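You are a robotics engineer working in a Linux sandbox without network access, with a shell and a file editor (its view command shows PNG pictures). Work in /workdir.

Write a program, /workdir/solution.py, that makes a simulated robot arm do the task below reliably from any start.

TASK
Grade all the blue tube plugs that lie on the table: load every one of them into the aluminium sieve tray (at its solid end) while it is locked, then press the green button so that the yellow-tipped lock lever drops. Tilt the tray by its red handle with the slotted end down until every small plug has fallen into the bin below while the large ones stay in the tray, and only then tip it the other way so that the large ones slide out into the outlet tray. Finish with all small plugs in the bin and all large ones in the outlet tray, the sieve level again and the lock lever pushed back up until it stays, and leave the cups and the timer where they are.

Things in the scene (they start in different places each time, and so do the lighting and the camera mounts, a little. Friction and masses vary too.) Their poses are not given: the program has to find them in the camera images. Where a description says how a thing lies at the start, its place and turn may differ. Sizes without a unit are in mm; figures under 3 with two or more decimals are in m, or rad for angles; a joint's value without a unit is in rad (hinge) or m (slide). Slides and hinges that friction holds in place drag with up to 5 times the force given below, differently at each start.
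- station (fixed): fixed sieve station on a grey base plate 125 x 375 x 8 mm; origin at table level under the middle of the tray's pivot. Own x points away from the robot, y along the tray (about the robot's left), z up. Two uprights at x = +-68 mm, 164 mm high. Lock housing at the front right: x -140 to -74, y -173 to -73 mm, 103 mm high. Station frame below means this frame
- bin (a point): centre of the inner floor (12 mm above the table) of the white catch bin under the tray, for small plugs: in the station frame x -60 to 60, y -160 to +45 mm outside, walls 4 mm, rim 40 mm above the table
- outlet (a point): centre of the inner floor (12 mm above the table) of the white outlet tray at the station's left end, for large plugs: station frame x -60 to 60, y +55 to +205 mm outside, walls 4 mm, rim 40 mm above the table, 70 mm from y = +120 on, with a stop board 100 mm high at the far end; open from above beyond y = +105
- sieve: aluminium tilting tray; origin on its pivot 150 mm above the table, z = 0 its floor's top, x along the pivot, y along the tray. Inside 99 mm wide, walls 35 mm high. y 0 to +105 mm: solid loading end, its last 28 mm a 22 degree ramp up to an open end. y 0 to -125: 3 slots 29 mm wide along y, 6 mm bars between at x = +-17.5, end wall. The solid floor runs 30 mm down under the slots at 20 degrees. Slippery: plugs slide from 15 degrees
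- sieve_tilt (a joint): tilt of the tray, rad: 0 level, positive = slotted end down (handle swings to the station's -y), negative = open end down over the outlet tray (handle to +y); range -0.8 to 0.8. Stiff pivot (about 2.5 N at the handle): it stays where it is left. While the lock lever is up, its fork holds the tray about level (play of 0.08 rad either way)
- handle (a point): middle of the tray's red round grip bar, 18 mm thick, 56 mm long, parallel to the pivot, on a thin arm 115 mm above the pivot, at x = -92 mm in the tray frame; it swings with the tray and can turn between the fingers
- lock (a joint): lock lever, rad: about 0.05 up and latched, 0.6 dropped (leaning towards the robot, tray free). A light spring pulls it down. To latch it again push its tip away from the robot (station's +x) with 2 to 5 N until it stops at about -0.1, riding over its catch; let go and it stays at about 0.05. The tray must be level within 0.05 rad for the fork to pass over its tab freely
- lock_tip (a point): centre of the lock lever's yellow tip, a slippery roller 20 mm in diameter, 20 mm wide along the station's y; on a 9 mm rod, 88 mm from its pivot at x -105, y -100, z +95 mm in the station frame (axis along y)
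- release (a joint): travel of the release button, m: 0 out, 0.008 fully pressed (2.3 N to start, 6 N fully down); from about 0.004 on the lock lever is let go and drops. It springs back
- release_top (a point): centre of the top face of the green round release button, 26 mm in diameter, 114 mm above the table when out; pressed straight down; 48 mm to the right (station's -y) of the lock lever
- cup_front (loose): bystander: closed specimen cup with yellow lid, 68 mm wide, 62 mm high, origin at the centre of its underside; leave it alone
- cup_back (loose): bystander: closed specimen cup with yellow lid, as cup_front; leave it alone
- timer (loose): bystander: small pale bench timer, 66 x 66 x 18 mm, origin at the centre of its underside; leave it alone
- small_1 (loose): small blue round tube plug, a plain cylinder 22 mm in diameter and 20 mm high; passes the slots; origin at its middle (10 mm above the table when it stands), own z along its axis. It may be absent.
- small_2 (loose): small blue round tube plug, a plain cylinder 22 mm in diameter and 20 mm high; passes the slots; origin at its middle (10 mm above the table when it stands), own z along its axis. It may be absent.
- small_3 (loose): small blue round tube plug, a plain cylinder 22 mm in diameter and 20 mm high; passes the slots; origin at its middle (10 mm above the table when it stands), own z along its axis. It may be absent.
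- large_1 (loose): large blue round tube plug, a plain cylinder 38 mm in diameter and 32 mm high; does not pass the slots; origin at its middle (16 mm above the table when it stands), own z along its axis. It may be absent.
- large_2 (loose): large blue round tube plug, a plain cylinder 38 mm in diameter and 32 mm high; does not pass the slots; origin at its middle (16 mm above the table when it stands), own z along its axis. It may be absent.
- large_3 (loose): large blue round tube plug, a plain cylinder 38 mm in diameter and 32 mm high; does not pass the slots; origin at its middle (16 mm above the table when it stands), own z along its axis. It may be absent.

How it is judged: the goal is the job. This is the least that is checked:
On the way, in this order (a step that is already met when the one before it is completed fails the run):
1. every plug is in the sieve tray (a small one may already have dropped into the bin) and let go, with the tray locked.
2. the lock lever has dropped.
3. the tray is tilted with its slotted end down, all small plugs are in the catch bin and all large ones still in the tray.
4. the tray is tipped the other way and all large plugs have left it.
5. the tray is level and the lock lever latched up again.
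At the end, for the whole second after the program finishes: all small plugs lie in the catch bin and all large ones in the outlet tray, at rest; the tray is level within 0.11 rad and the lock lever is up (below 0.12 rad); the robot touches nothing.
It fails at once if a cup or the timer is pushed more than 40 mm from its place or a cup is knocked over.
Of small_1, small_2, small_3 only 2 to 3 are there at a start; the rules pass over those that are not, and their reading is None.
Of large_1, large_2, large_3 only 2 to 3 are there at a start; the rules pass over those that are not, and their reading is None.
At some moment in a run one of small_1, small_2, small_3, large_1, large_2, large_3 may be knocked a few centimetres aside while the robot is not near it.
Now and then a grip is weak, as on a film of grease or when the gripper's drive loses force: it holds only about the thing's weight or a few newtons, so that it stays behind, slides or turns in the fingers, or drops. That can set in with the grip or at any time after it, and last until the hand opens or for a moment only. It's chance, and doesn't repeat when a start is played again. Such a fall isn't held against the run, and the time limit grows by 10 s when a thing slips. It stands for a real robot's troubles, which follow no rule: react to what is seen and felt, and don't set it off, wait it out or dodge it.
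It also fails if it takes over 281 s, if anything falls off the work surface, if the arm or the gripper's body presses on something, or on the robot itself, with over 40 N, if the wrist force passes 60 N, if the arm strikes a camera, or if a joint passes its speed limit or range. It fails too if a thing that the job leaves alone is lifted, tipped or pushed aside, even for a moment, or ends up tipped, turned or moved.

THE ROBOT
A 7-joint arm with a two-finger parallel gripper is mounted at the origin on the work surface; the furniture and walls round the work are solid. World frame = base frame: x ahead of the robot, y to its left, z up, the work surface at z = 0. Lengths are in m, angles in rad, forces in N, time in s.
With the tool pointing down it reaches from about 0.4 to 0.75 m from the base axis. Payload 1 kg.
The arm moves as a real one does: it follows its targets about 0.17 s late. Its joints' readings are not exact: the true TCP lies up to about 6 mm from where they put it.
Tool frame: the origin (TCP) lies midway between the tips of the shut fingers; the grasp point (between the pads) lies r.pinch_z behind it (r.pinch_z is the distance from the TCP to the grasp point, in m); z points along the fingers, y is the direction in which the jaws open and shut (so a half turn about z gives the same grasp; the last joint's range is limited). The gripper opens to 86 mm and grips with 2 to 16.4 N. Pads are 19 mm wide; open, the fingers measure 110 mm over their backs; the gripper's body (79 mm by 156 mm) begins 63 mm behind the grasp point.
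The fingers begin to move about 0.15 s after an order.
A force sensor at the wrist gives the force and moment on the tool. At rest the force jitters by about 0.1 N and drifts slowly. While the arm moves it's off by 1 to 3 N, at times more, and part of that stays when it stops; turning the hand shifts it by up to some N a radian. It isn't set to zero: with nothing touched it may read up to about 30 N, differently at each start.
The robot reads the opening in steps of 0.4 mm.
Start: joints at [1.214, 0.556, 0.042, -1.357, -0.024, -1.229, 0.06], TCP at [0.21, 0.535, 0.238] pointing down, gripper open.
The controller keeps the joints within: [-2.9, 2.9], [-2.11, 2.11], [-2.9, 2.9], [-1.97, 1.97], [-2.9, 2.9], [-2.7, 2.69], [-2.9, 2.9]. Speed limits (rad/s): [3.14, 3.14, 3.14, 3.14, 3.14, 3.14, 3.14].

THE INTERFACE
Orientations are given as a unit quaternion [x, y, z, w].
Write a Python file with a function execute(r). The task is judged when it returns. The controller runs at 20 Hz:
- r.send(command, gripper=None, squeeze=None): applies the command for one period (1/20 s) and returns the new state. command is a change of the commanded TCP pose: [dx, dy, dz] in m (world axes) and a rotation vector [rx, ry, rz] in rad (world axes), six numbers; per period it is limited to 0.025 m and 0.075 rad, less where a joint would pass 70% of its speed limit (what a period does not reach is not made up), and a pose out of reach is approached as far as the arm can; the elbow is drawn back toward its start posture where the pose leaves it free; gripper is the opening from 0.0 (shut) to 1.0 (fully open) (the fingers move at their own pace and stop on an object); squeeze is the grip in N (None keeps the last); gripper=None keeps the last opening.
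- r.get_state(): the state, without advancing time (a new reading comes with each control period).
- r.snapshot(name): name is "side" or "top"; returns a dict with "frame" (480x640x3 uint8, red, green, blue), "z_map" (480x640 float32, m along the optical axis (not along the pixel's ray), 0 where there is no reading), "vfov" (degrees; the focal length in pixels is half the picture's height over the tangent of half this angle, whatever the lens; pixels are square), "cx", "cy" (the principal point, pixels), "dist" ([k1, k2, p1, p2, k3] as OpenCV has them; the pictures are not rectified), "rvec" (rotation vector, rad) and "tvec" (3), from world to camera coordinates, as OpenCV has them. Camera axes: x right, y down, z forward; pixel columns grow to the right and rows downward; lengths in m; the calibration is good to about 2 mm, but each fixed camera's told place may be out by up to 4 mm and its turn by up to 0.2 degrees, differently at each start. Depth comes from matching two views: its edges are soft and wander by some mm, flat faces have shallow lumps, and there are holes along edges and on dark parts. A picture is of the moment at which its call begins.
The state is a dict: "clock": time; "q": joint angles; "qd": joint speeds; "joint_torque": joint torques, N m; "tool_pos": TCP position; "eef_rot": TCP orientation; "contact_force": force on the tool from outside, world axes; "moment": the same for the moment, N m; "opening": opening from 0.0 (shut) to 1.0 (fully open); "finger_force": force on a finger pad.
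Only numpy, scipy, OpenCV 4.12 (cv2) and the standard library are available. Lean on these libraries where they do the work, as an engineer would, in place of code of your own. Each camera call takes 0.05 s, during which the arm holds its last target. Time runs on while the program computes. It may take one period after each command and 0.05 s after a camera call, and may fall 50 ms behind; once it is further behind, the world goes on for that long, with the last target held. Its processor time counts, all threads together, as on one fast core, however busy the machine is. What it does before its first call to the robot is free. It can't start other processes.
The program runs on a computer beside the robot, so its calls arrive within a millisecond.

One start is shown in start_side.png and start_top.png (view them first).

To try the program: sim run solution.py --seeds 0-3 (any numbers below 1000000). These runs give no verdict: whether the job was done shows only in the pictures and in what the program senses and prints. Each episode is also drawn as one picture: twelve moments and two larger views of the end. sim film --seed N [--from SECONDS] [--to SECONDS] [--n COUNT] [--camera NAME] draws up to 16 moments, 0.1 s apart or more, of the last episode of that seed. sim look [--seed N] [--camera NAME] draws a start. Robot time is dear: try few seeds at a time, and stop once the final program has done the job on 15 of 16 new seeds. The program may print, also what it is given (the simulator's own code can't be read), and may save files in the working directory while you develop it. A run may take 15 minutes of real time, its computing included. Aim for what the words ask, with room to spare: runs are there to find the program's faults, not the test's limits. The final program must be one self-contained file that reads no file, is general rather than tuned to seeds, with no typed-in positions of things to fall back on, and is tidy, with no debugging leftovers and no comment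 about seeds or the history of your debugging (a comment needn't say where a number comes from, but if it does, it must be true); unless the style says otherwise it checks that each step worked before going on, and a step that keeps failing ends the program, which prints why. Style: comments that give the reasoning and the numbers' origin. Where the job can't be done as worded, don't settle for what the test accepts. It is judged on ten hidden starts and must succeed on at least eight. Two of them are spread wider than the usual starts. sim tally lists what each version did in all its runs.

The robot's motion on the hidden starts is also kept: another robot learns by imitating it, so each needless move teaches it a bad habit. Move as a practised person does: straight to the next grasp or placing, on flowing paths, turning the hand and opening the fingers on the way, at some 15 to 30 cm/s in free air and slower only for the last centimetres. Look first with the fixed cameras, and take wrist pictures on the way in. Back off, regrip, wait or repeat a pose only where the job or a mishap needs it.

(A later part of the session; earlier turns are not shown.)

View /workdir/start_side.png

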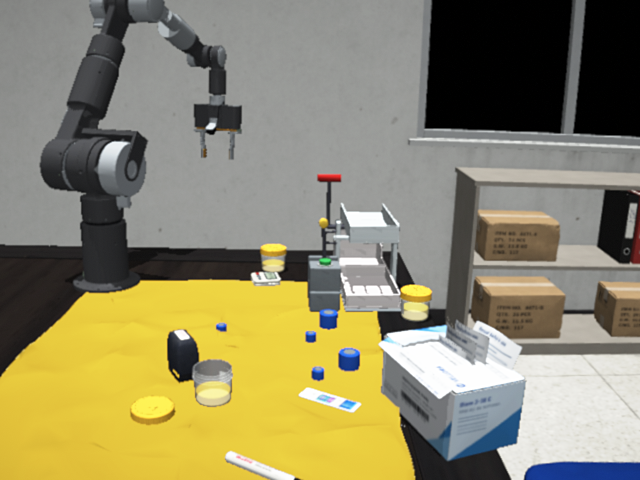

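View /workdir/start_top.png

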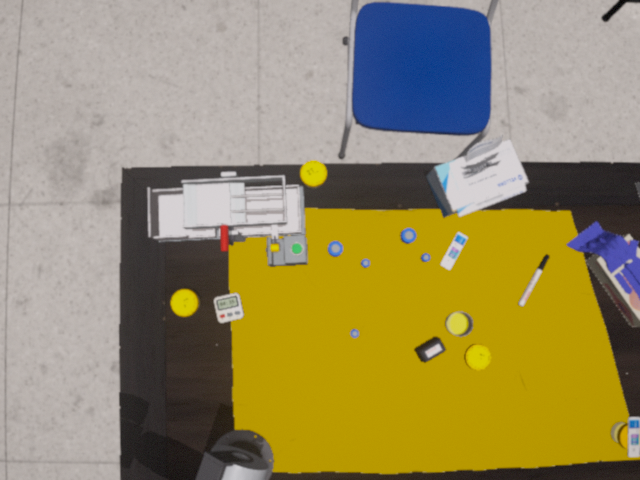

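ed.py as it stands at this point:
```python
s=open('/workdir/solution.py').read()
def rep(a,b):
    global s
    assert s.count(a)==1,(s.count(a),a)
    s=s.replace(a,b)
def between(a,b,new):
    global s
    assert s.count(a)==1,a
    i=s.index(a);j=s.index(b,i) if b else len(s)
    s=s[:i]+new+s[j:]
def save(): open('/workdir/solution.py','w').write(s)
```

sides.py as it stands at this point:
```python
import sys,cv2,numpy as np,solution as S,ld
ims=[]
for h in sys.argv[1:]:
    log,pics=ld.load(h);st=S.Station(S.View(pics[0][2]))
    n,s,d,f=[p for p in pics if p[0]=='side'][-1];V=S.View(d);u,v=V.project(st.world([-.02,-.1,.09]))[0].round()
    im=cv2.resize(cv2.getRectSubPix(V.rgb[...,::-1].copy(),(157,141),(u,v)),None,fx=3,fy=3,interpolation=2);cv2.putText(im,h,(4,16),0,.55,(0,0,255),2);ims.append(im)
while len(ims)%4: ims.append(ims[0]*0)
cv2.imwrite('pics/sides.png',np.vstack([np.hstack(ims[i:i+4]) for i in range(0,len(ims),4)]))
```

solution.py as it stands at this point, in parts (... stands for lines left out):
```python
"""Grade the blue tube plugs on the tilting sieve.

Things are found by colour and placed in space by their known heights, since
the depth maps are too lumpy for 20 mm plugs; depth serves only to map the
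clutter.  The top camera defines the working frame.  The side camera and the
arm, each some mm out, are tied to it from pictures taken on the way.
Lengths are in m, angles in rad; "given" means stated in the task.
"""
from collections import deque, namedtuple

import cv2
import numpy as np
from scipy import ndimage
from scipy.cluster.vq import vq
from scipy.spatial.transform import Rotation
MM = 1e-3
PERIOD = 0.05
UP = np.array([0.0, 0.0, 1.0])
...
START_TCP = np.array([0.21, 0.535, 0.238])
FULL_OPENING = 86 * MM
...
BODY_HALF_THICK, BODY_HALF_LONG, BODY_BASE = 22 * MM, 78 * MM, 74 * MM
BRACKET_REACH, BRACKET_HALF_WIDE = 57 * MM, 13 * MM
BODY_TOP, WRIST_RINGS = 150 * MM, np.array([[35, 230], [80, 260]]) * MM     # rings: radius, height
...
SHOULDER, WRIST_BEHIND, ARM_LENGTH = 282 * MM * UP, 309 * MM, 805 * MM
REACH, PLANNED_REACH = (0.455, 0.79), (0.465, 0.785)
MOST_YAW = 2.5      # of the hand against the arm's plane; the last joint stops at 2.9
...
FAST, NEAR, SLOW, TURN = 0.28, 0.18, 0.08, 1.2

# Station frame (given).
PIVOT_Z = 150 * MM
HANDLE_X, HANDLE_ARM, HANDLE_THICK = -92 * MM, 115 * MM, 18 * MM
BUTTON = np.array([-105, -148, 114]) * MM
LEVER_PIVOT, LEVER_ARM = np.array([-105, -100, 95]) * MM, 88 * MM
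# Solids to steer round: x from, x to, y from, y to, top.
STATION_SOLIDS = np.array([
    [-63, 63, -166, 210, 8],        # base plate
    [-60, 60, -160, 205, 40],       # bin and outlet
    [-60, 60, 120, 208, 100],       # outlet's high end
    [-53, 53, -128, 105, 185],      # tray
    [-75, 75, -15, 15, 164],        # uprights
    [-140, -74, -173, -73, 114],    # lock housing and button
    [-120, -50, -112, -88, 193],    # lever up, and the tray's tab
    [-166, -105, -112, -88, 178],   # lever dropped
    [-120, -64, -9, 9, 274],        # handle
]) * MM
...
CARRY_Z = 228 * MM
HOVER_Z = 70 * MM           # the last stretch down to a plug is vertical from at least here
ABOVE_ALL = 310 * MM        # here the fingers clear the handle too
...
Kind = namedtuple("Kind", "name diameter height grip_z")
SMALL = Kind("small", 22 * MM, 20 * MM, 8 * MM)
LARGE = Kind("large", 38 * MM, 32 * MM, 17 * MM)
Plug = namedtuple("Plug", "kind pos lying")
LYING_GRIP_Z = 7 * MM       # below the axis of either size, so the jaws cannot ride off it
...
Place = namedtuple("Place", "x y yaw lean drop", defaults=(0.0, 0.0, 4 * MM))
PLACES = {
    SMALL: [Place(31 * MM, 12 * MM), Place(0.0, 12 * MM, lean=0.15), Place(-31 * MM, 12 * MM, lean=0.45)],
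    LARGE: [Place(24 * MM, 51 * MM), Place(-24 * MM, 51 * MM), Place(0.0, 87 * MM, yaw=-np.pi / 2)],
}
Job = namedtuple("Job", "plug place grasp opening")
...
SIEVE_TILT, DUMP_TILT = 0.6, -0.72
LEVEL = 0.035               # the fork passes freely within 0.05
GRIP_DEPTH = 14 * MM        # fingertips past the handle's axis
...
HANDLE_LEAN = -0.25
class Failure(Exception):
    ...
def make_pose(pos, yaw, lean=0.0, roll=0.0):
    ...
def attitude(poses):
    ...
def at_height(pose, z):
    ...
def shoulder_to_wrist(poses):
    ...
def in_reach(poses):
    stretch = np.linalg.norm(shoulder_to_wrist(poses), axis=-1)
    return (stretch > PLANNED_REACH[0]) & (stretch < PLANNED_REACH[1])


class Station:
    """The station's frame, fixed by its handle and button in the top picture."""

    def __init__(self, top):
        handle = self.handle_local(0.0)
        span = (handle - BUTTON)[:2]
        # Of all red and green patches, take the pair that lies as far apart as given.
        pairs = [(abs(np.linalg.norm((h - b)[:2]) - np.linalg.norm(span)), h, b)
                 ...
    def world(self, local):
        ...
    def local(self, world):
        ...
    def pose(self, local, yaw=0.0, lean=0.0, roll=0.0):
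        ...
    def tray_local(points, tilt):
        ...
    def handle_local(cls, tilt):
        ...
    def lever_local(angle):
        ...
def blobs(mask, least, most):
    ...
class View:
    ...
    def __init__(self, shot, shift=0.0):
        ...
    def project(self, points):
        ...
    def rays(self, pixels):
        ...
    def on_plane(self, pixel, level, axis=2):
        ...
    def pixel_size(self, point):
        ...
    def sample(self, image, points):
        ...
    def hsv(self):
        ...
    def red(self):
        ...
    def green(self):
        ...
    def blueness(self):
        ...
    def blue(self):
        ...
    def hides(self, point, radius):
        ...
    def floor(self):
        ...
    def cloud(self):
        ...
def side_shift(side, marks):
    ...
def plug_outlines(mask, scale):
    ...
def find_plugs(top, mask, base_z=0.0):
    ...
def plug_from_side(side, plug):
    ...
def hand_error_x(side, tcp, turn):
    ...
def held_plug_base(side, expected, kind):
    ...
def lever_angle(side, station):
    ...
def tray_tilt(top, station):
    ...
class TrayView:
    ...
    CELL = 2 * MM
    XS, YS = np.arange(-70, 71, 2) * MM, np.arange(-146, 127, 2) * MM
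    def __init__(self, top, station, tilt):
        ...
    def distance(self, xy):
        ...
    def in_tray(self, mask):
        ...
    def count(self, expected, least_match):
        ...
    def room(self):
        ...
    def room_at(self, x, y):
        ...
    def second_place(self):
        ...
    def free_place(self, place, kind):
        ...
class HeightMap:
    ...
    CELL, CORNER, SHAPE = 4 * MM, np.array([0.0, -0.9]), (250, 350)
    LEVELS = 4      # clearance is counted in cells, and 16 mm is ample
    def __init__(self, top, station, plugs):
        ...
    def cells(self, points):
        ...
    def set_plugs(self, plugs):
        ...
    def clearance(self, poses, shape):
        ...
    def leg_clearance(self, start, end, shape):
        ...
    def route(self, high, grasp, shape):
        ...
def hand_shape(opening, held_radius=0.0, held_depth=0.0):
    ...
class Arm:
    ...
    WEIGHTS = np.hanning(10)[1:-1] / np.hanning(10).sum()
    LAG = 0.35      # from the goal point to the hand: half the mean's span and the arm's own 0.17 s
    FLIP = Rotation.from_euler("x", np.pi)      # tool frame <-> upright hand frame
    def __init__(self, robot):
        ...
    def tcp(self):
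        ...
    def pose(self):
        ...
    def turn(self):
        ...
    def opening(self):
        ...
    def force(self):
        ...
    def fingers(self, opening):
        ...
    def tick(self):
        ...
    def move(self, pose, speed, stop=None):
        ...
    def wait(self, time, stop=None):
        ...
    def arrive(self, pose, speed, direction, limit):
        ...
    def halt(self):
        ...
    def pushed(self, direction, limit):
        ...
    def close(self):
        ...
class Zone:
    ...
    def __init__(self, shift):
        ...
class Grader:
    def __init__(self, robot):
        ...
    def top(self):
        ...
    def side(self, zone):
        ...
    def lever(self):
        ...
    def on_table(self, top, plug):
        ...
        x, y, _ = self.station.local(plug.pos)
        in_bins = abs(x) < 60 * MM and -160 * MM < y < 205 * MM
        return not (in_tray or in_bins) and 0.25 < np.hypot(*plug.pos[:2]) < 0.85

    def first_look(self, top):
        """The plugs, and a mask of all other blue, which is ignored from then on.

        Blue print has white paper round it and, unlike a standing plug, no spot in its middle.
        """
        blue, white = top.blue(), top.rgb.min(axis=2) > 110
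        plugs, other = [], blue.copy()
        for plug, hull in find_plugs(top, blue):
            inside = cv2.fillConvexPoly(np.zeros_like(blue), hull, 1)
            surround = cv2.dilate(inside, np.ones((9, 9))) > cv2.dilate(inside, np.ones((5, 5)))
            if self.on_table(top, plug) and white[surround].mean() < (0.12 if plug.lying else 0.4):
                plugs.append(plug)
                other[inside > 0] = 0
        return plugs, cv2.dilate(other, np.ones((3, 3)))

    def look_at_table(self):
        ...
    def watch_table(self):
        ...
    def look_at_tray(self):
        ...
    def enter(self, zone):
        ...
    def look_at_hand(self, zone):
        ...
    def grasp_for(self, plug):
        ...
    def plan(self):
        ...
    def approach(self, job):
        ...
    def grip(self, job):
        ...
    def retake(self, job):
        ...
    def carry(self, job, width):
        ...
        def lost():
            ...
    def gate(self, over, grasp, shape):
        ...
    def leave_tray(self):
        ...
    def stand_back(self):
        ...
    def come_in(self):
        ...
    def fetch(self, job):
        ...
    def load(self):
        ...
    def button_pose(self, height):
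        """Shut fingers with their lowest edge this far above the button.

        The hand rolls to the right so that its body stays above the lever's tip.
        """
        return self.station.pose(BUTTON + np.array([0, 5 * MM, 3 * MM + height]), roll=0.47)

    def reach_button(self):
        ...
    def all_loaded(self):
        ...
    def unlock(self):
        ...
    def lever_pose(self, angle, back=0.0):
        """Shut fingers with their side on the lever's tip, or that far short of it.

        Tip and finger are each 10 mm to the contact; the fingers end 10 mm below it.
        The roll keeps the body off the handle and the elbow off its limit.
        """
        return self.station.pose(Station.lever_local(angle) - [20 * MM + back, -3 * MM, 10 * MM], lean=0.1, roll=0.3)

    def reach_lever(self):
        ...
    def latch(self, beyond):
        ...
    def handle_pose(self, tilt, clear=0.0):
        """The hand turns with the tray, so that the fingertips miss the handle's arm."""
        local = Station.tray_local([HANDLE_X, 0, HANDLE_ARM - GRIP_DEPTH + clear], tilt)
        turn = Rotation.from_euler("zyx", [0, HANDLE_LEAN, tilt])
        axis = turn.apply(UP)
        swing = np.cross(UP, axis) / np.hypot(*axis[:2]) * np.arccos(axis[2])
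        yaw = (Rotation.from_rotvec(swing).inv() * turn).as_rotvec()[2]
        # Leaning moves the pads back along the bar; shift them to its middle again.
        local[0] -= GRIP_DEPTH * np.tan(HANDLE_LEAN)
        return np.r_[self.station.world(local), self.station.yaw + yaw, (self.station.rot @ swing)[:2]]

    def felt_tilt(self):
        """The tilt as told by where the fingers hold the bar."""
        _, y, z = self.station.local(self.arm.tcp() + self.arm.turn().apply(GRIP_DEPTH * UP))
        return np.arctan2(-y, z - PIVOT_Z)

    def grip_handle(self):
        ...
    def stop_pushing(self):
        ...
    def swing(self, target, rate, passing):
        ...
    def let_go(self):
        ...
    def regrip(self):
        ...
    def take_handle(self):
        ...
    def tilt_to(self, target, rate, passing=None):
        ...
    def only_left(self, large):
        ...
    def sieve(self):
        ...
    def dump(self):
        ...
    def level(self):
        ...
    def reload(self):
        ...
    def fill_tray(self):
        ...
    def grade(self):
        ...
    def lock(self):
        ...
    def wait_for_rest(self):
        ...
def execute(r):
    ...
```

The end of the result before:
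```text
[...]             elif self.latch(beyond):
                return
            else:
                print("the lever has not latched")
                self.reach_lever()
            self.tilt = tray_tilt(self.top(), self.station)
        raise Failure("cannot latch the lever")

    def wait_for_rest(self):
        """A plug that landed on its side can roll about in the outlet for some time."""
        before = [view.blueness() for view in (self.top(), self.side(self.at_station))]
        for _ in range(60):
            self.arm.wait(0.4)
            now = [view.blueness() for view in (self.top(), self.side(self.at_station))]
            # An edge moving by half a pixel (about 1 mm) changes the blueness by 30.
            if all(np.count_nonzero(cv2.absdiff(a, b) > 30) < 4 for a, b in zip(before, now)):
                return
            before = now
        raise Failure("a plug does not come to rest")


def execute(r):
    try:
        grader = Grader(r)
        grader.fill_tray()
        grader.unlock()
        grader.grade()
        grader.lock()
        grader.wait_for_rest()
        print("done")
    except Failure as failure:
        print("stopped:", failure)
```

```bash
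cd /workdir && cat > e7.py <<'EOF'
from ed import *
rep('''the depth maps are too lumpy for 20 mm plugs; depth serves only to map the
clutter.  The top camera defines the working frame.  The side camera and the
arm, each some mm out, are tied to it from pictures taken on the way.
''','''the depth maps are too lumpy for 20 mm plugs; depth serves to map the clutter
and to tell tray, bin and floor apart.  The top camera defines the working frame.
The side camera and the arm, each some mm out, are tied to it from pictures
taken on the way.
''')
rep('# Solids to steer round: x from, x to, y from, y to, top.','# Solids to steer round, from the given sizes and the pictures: x from, x to, y from, y to, top.')
rep('''        Blue print has white paper round it and, unlike a standing plug, no spot in its middle.
''','''        Blue print is told from a plug by the white paper round it (a quarter or
        more of its surround).  A patch with a standing plug's spot is allowed more.
''')
save()
EOF
python3 e7.py; cat > t24.py <<'EOF'
import numpy as np,solution as S,itertools
g=S.Grader.__new__(S.Grader);st=g.station=S.Station.__new__(S.Station)
for x in (.54,.555,.57,.645,.66):
    R={}
    for y,yaw in itertools.product((-.05,0,.05),(-.2,0,.2)):
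        st.yaw=yaw;st.rot=S.Rotation.from_euler('z',yaw).as_matrix();st.origin=np.array([x,y,0])
        P={'button':g.button_pose(-.005),'lever':g.lever_pose(.6,.015),'leverUp':g.lever_pose(.05,.04),'h0':g.handle_pose(0),'h+':g.handle_pose(.7),'h-':g.handle_pose(-.8),'in':st.pose([-.175,.12,.25]),'letgo':st.pose([-.152,0,.251]),
           's3':st.pose([-.031,.012,.228],0,.45),'s1':st.pose([.031,.012,.228]),'l3':st.pose([0,.087,.228])}
        for k,p in P.items():R.setdefault(k,[]).append(np.linalg.norm(S.shoulder_to_wrist(p)))
    print(x,{k:(int(min(v)*1e3),int(max(v)*1e3)) for k,v in R.items()})
EOF
python3 t24.py
```

```text
0.54 {'button': (445, 612), 'lever': (399, 526), 'leverUp': (423, 545), 'h0': (461, 471), 'h+': (407, 572), 'h-': (405, 586), 'in': (443, 521), 'letgo': (477, 486), 's3': (677, 684), 's1': (622, 629), 'l3': (582, 627)}
0.555 {'button': (458, 625), 'lever': (412, 538), 'leverUp': (436, 557), 'h0': (473, 483), 'h+': (419, 583), 'h-': (417, 597), 'in': (455, 532), 'letgo': (489, 498), 's3': (691, 698), 's1': (636, 643), 'l3': (596, 640)}
0.57 {'button': (471, 637), 'lever': (425, 550), 'leverUp': (450, 569), 'h0': (485, 495), 'h+': (432, 595), 'h-': (429, 609), 'in': (467, 544), 'letgo': (502, 510), 's3': (705, 712), 's1': (650, 656), 'l3': (609, 654)}
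0.645 {'button': (538, 700), 'lever': (493, 613), 'leverUp': (517, 633), 'h0': (550, 559), 'h+': (496, 654), 'h-': (492, 668), 'in': (529, 604), 'letgo': (565, 574), 's3': (777, 783), 's1': (719, 726), 'l3': (678, 722)}
0.66 {'button': (551, 713), 'lever': (506, 626), 'leverUp': (531, 646), 'h0': (563, 572), 'h+': (509, 667), 'h-': (505, 680), 'in': (541, 616), 'letgo': (579, 587), 's3': (791, 798), 's1': (733, 740), 'l3': (692, 736)}
```

```bash
cd /workdir && cat > e8.py <<'EOF'
from ed import *
rep('''    return (stretch > PLANNED_REACH[0]) & (stretch < PLANNED_REACH[1])
''','''    return (stretch > PLANNED_REACH[0]) & (stretch < PLANNED_REACH[1])


def leaning_enough(pose_at, lean):
    """pose_at(lean), with more lean if the wrist would come too near the shoulder.

    At the station a radian of lean moves the wrist outwards by about 0.25 m.
    """
    short = PLANNED_REACH[0] - np.linalg.norm(shoulder_to_wrist(pose_at(lean)))
    return pose_at(lean + max(short, 0) / 0.25)
''')
rep('''        return self.station.pose(BUTTON + np.array([0, 5 * MM, 3 * MM + height]), roll=0.47)
''','''        local = BUTTON + np.array([0, 5 * MM, 3 * MM + height])
        return leaning_enough(lambda lean: self.station.pose(local, lean=lean, roll=0.47), 0.0)
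''')
rep('''        return self.station.pose(Station.lever_local(angle) - [20 * MM + back, -3 * MM, 10 * MM], lean=0.1, roll=0.3)
''','''        local = Station.lever_local(angle) - [20 * MM + back, -3 * MM, 10 * MM]
        return leaning_enough(lambda lean: self.station.pose(local, lean=lean, roll=0.3), 0.1)
''')
between('''        local = Station.tray_local([HANDLE_X, 0, HANDLE_ARM - GRIP_DEPTH + clear], tilt)''','    def felt_tilt','''        def pose_at(lean):
            turn = Rotation.from_euler("zyx", [0, lean, tilt])
            axis = turn.apply(UP)
            swing = np.cross(UP, axis) / np.sinc(np.arccos(min(axis[2], 1.0)) / np.pi)
            yaw = (Rotation.from_rotvec(swing).inv() * turn).as_rotvec()[2]
            # Leaning moves the pads along the bar; shift them back to its middle.
            x = HANDLE_X - GRIP_DEPTH * np.tan(lean)
            local = Station.tray_local([x, 0, HANDLE_ARM - GRIP_DEPTH + clear], tilt)
            return np.r_[self.station.world(local), self.station.yaw + yaw, (self.station.rot @ swing)[:2]]

        return leaning_enough(pose_at, HANDLE_LEAN)

''')
save()
EOF
python3 e8.py; python3 -m pyflakes solution.py; python3 t24.py; cat > inj.py <<'EOF'
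import sys,numpy as np
sys.path.insert(0,'/workdir')
import solution as S,dev
# test only: lean as if the station stood much nearer
def leaning_enough(pose_at,lean):
    short=.53-np.linalg.norm(S.shoulder_to_wrist(pose_at(lean)))
    return pose_at(lean+max(short,0)/.25)
S.leaning_enough=leaning_enough
execute=dev.execute
EOF
./goi.sh 11,3; python3 sides.py 35ec04 bc2d11
```

View /workdir/pics/ends.png

```text
0.54 {'button': (466, 612), 'lever': (464, 526), 'leverUp': (464, 545), 'h0': (465, 471), 'h+': (465, 572), 'h-': (465, 586), 'in': (443, 521), 'letgo': (477, 486), 's3': (677, 684), 's1': (622, 629), 'l3': (582, 627)}
0.555 {'button': (465, 625), 'lever': (465, 538), 'leverUp': (465, 557), 'h0': (473, 483), 'h+': (467, 583), 'h-': (467, 597), 'in': (455, 532), 'letgo': (489, 498), 's3': (691, 698), 's1': (636, 643), 'l3': (596, 640)}
0.57 {'button': (471, 637), 'lever': (465, 550), 'leverUp': (465, 569), 'h0': (485, 495), 'h+': (466, 595), 'h-': (466, 609), 'in': (467, 544), 'letgo': (502, 510), 's3': (705, 712), 's1': (650, 656), 'l3': (609, 654)}
0.645 {'button': (538, 700), 'lever': (493, 613), 'leverUp': (517, 633), 'h0': (550, 559), 'h+': (496, 654), 'h-': (492, 668), 'in': (529, 604), 'letgo': (565, 574), 's3': (777, 783), 's1': (719, 726), 'l3': (678, 722)}
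0.66 {'button': (551, 713), 'lever': (506, 626), 'leverUp': (531, 646), 'h0': (563, 572), 'h+': (509, 667), 'h-': (505, 680), 'in': (541, 616), 'letgo': (579, 587), 's3': (791, 798), 's1': (733, 740), 'l3': (692, 736)}
seed 11: ran (45.6 s)
  peaks (forces smoothed over 0.04 s; joint_speed as a share of its limit): {'wrist_N': 16.8, 'joint_speed': 0.41}
  printed:
    found 2 small and 2 large plugs
    done
    log 35ec04
seed 3: ran (59.0 s, 0.05 s of it while the program computed)
  peaks (forces smoothed over 0.04 s; joint_speed as a share of its limit): {'wrist_N': 26.57, 'joint_speed': 0.48}
  printed:
    found 3 small and 3 large plugs
    done
    log bc2d11
2 run
```

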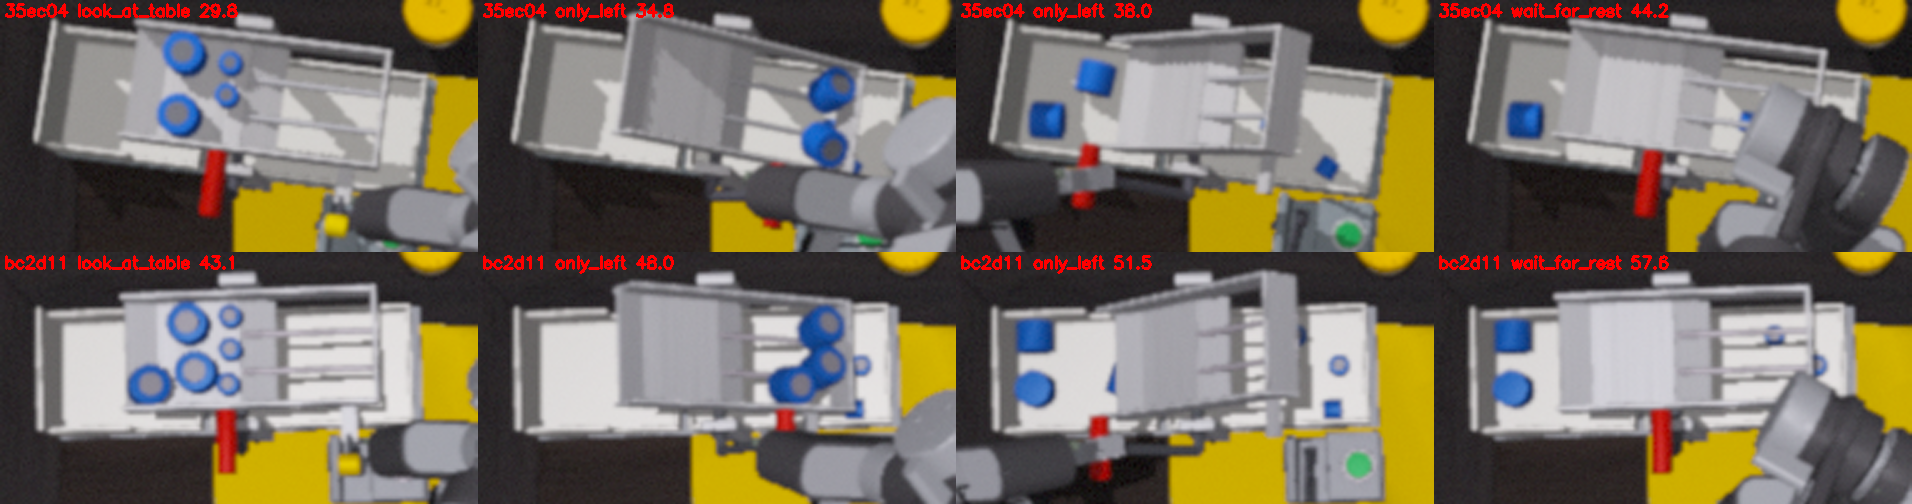

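```bash
cd /workdir && md5sum solution.py && cat > fin.py <<'EOF'
import sys,re,subprocess,cv2,numpy as np
out=subprocess.run(['sim','run','solution.py','--seeds',sys.argv[1]],capture_output=True,text=True).stdout
open('final.txt','a').write(out);print('\n'.join(l for l in out.splitlines() if 'drawn' not in l))
rows=[]
for seed,T in re.findall(r'seed (\d+): \w+ \(([\d.]+) s',out):
    T=float(T);ep=cv2.imread(re.search(rf'seed {seed} drawn, picture: (\S+)',out)[1])
    f=subprocess.run(['sim','film','--seed',seed,'--from',f'{T-11.2:.2f}','--to',f'{T-7.6:.2f}','--n','4','--camera','top'],capture_output=True,text=True).stdout.split()[-1]
    im=cv2.imread(f);c=lambda a:cv2.resize(a[130:250,125:335],None,fx=2.5,fy=2.5,interpolation=2)
    row=np.hstack([c(im[:450,:600]),c(im[450:,600:]),c(ep[675:,:600]),cv2.resize(ep[675:,600:][150:310,250:420],(319,300),interpolation=2)])
    cv2.putText(row,seed,(4,18),0,.7,(0,0,255),2);rows.append(row)
cv2.imwrite('pics/fin.png',np.vstack(rows))
EOF
python3 fin.py 1000-1003
```

View /workdir/pics/fin.png

```text
86c33180c15c2e9e5a6fd1764156b59a  solution.py
seed 1000: ran (52.45 s, 0.05 s of it while the program computed)
  peaks (forces smoothed over 0.04 s; joint_speed as a share of its limit): {'wrist_N': 24.38, 'joint_speed': 0.47}
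  printed:
    found 3 small and 2 large plugs
    done
seed 1001: ran (47.25 s, 0.05 s of it while the program computed)
  peaks (forces smoothed over 0.04 s; joint_speed as a share of its limit): {'wrist_N': 22.33, 'joint_speed': 0.38}
  printed:
    found 2 small and 2 large plugs
    done
seed 1002: ran (46.55 s)
  peaks (forces smoothed over 0.04 s; joint_speed as a share of its limit): {'wrist_N': 21.1, 'joint_speed': 0.45}
  printed:
    found 2 small and 2 large plugs
    done
seed 1003: ran (53.51 s, 0.06 s of it while the program computed)
  peaks (forces smoothed over 0.04 s; joint_speed as a share of its limit): {'wrist_N': 27.0, 'joint_speed': 0.51}
  printed:
    found 2 small and 3 large plugs
    done
4 run
```

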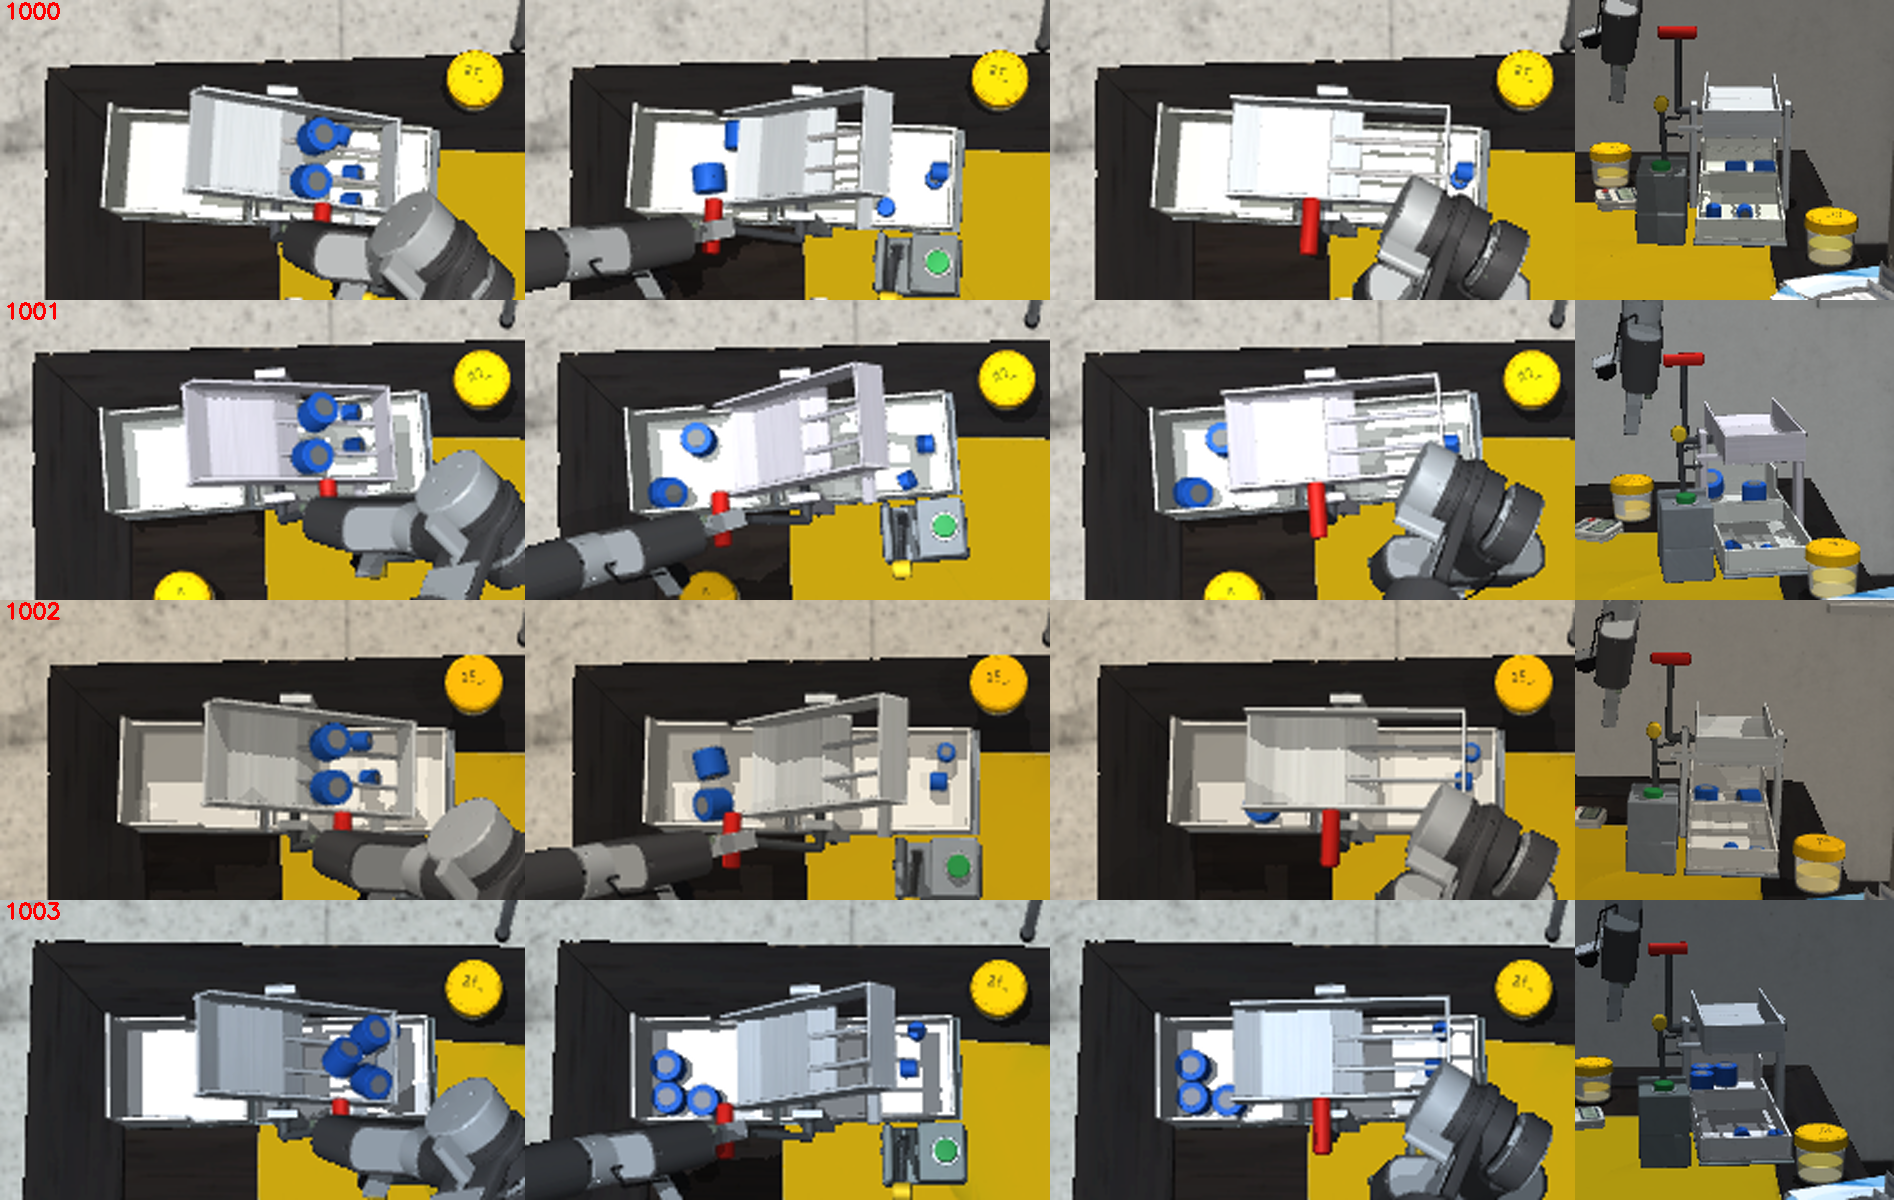

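```bash
cd /workdir && python3 fin.py 1004-1009
```

View /workdir/pics/fin.png

```text
seed 1004: ran (45.37 s, 0.07 s of it while the program computed)
  peaks (forces smoothed over 0.04 s; joint_speed as a share of its limit): {'wrist_N': 24.2, 'joint_speed': 0.47}
  printed:
    found 2 small and 2 large plugs
    done
seed 1005: ran (69.07 s, 0.07 s of it while the program computed)
  peaks (forces smoothed over 0.04 s; joint_speed as a share of its limit): {'wrist_N': 13.36, 'joint_speed': 0.51}
  printed:
    found 2 small and 3 large plugs
    a plug has bounced out onto the table
    done
seed 1006: ran (60.12 s, 0.07 s of it while the program computed)
  peaks (forces smoothed over 0.04 s; joint_speed as a share of its limit): {'wrist_N': 13.23, 'joint_speed': 0.51}
  printed:
    found 3 small and 3 large plugs
    done
seed 1007: ran (62.18 s, 0.07 s of it while the program computed)
  peaks (forces smoothed over 0.04 s; joint_speed as a share of its limit): {'wrist_N': 21.39, 'joint_speed': 0.52}
  printed:
    found 3 small and 3 large plugs
    the large plug has slipped from the fingers
    done
seed 1008: ran (68.61 s, 0.06 s of it while the program computed)
  peaks (forces smoothed over 0.04 s; joint_speed as a share of its limit): {'wrist_N': 16.61, 'joint_speed': 0.4}
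  printed:
    found 3 small and 2 large plugs
    a plug has bounced out onto the table
    done
seed 1009: ran (53.3 s, 0.05 s of it while the program computed)
  peaks (forces smoothed over 0.04 s; joint_speed as a share of its limit): {'wrist_N': 19.81, 'joint_speed': 0.52}
  printed:
    found 2 small and 3 large plugs
    done
6 run
```

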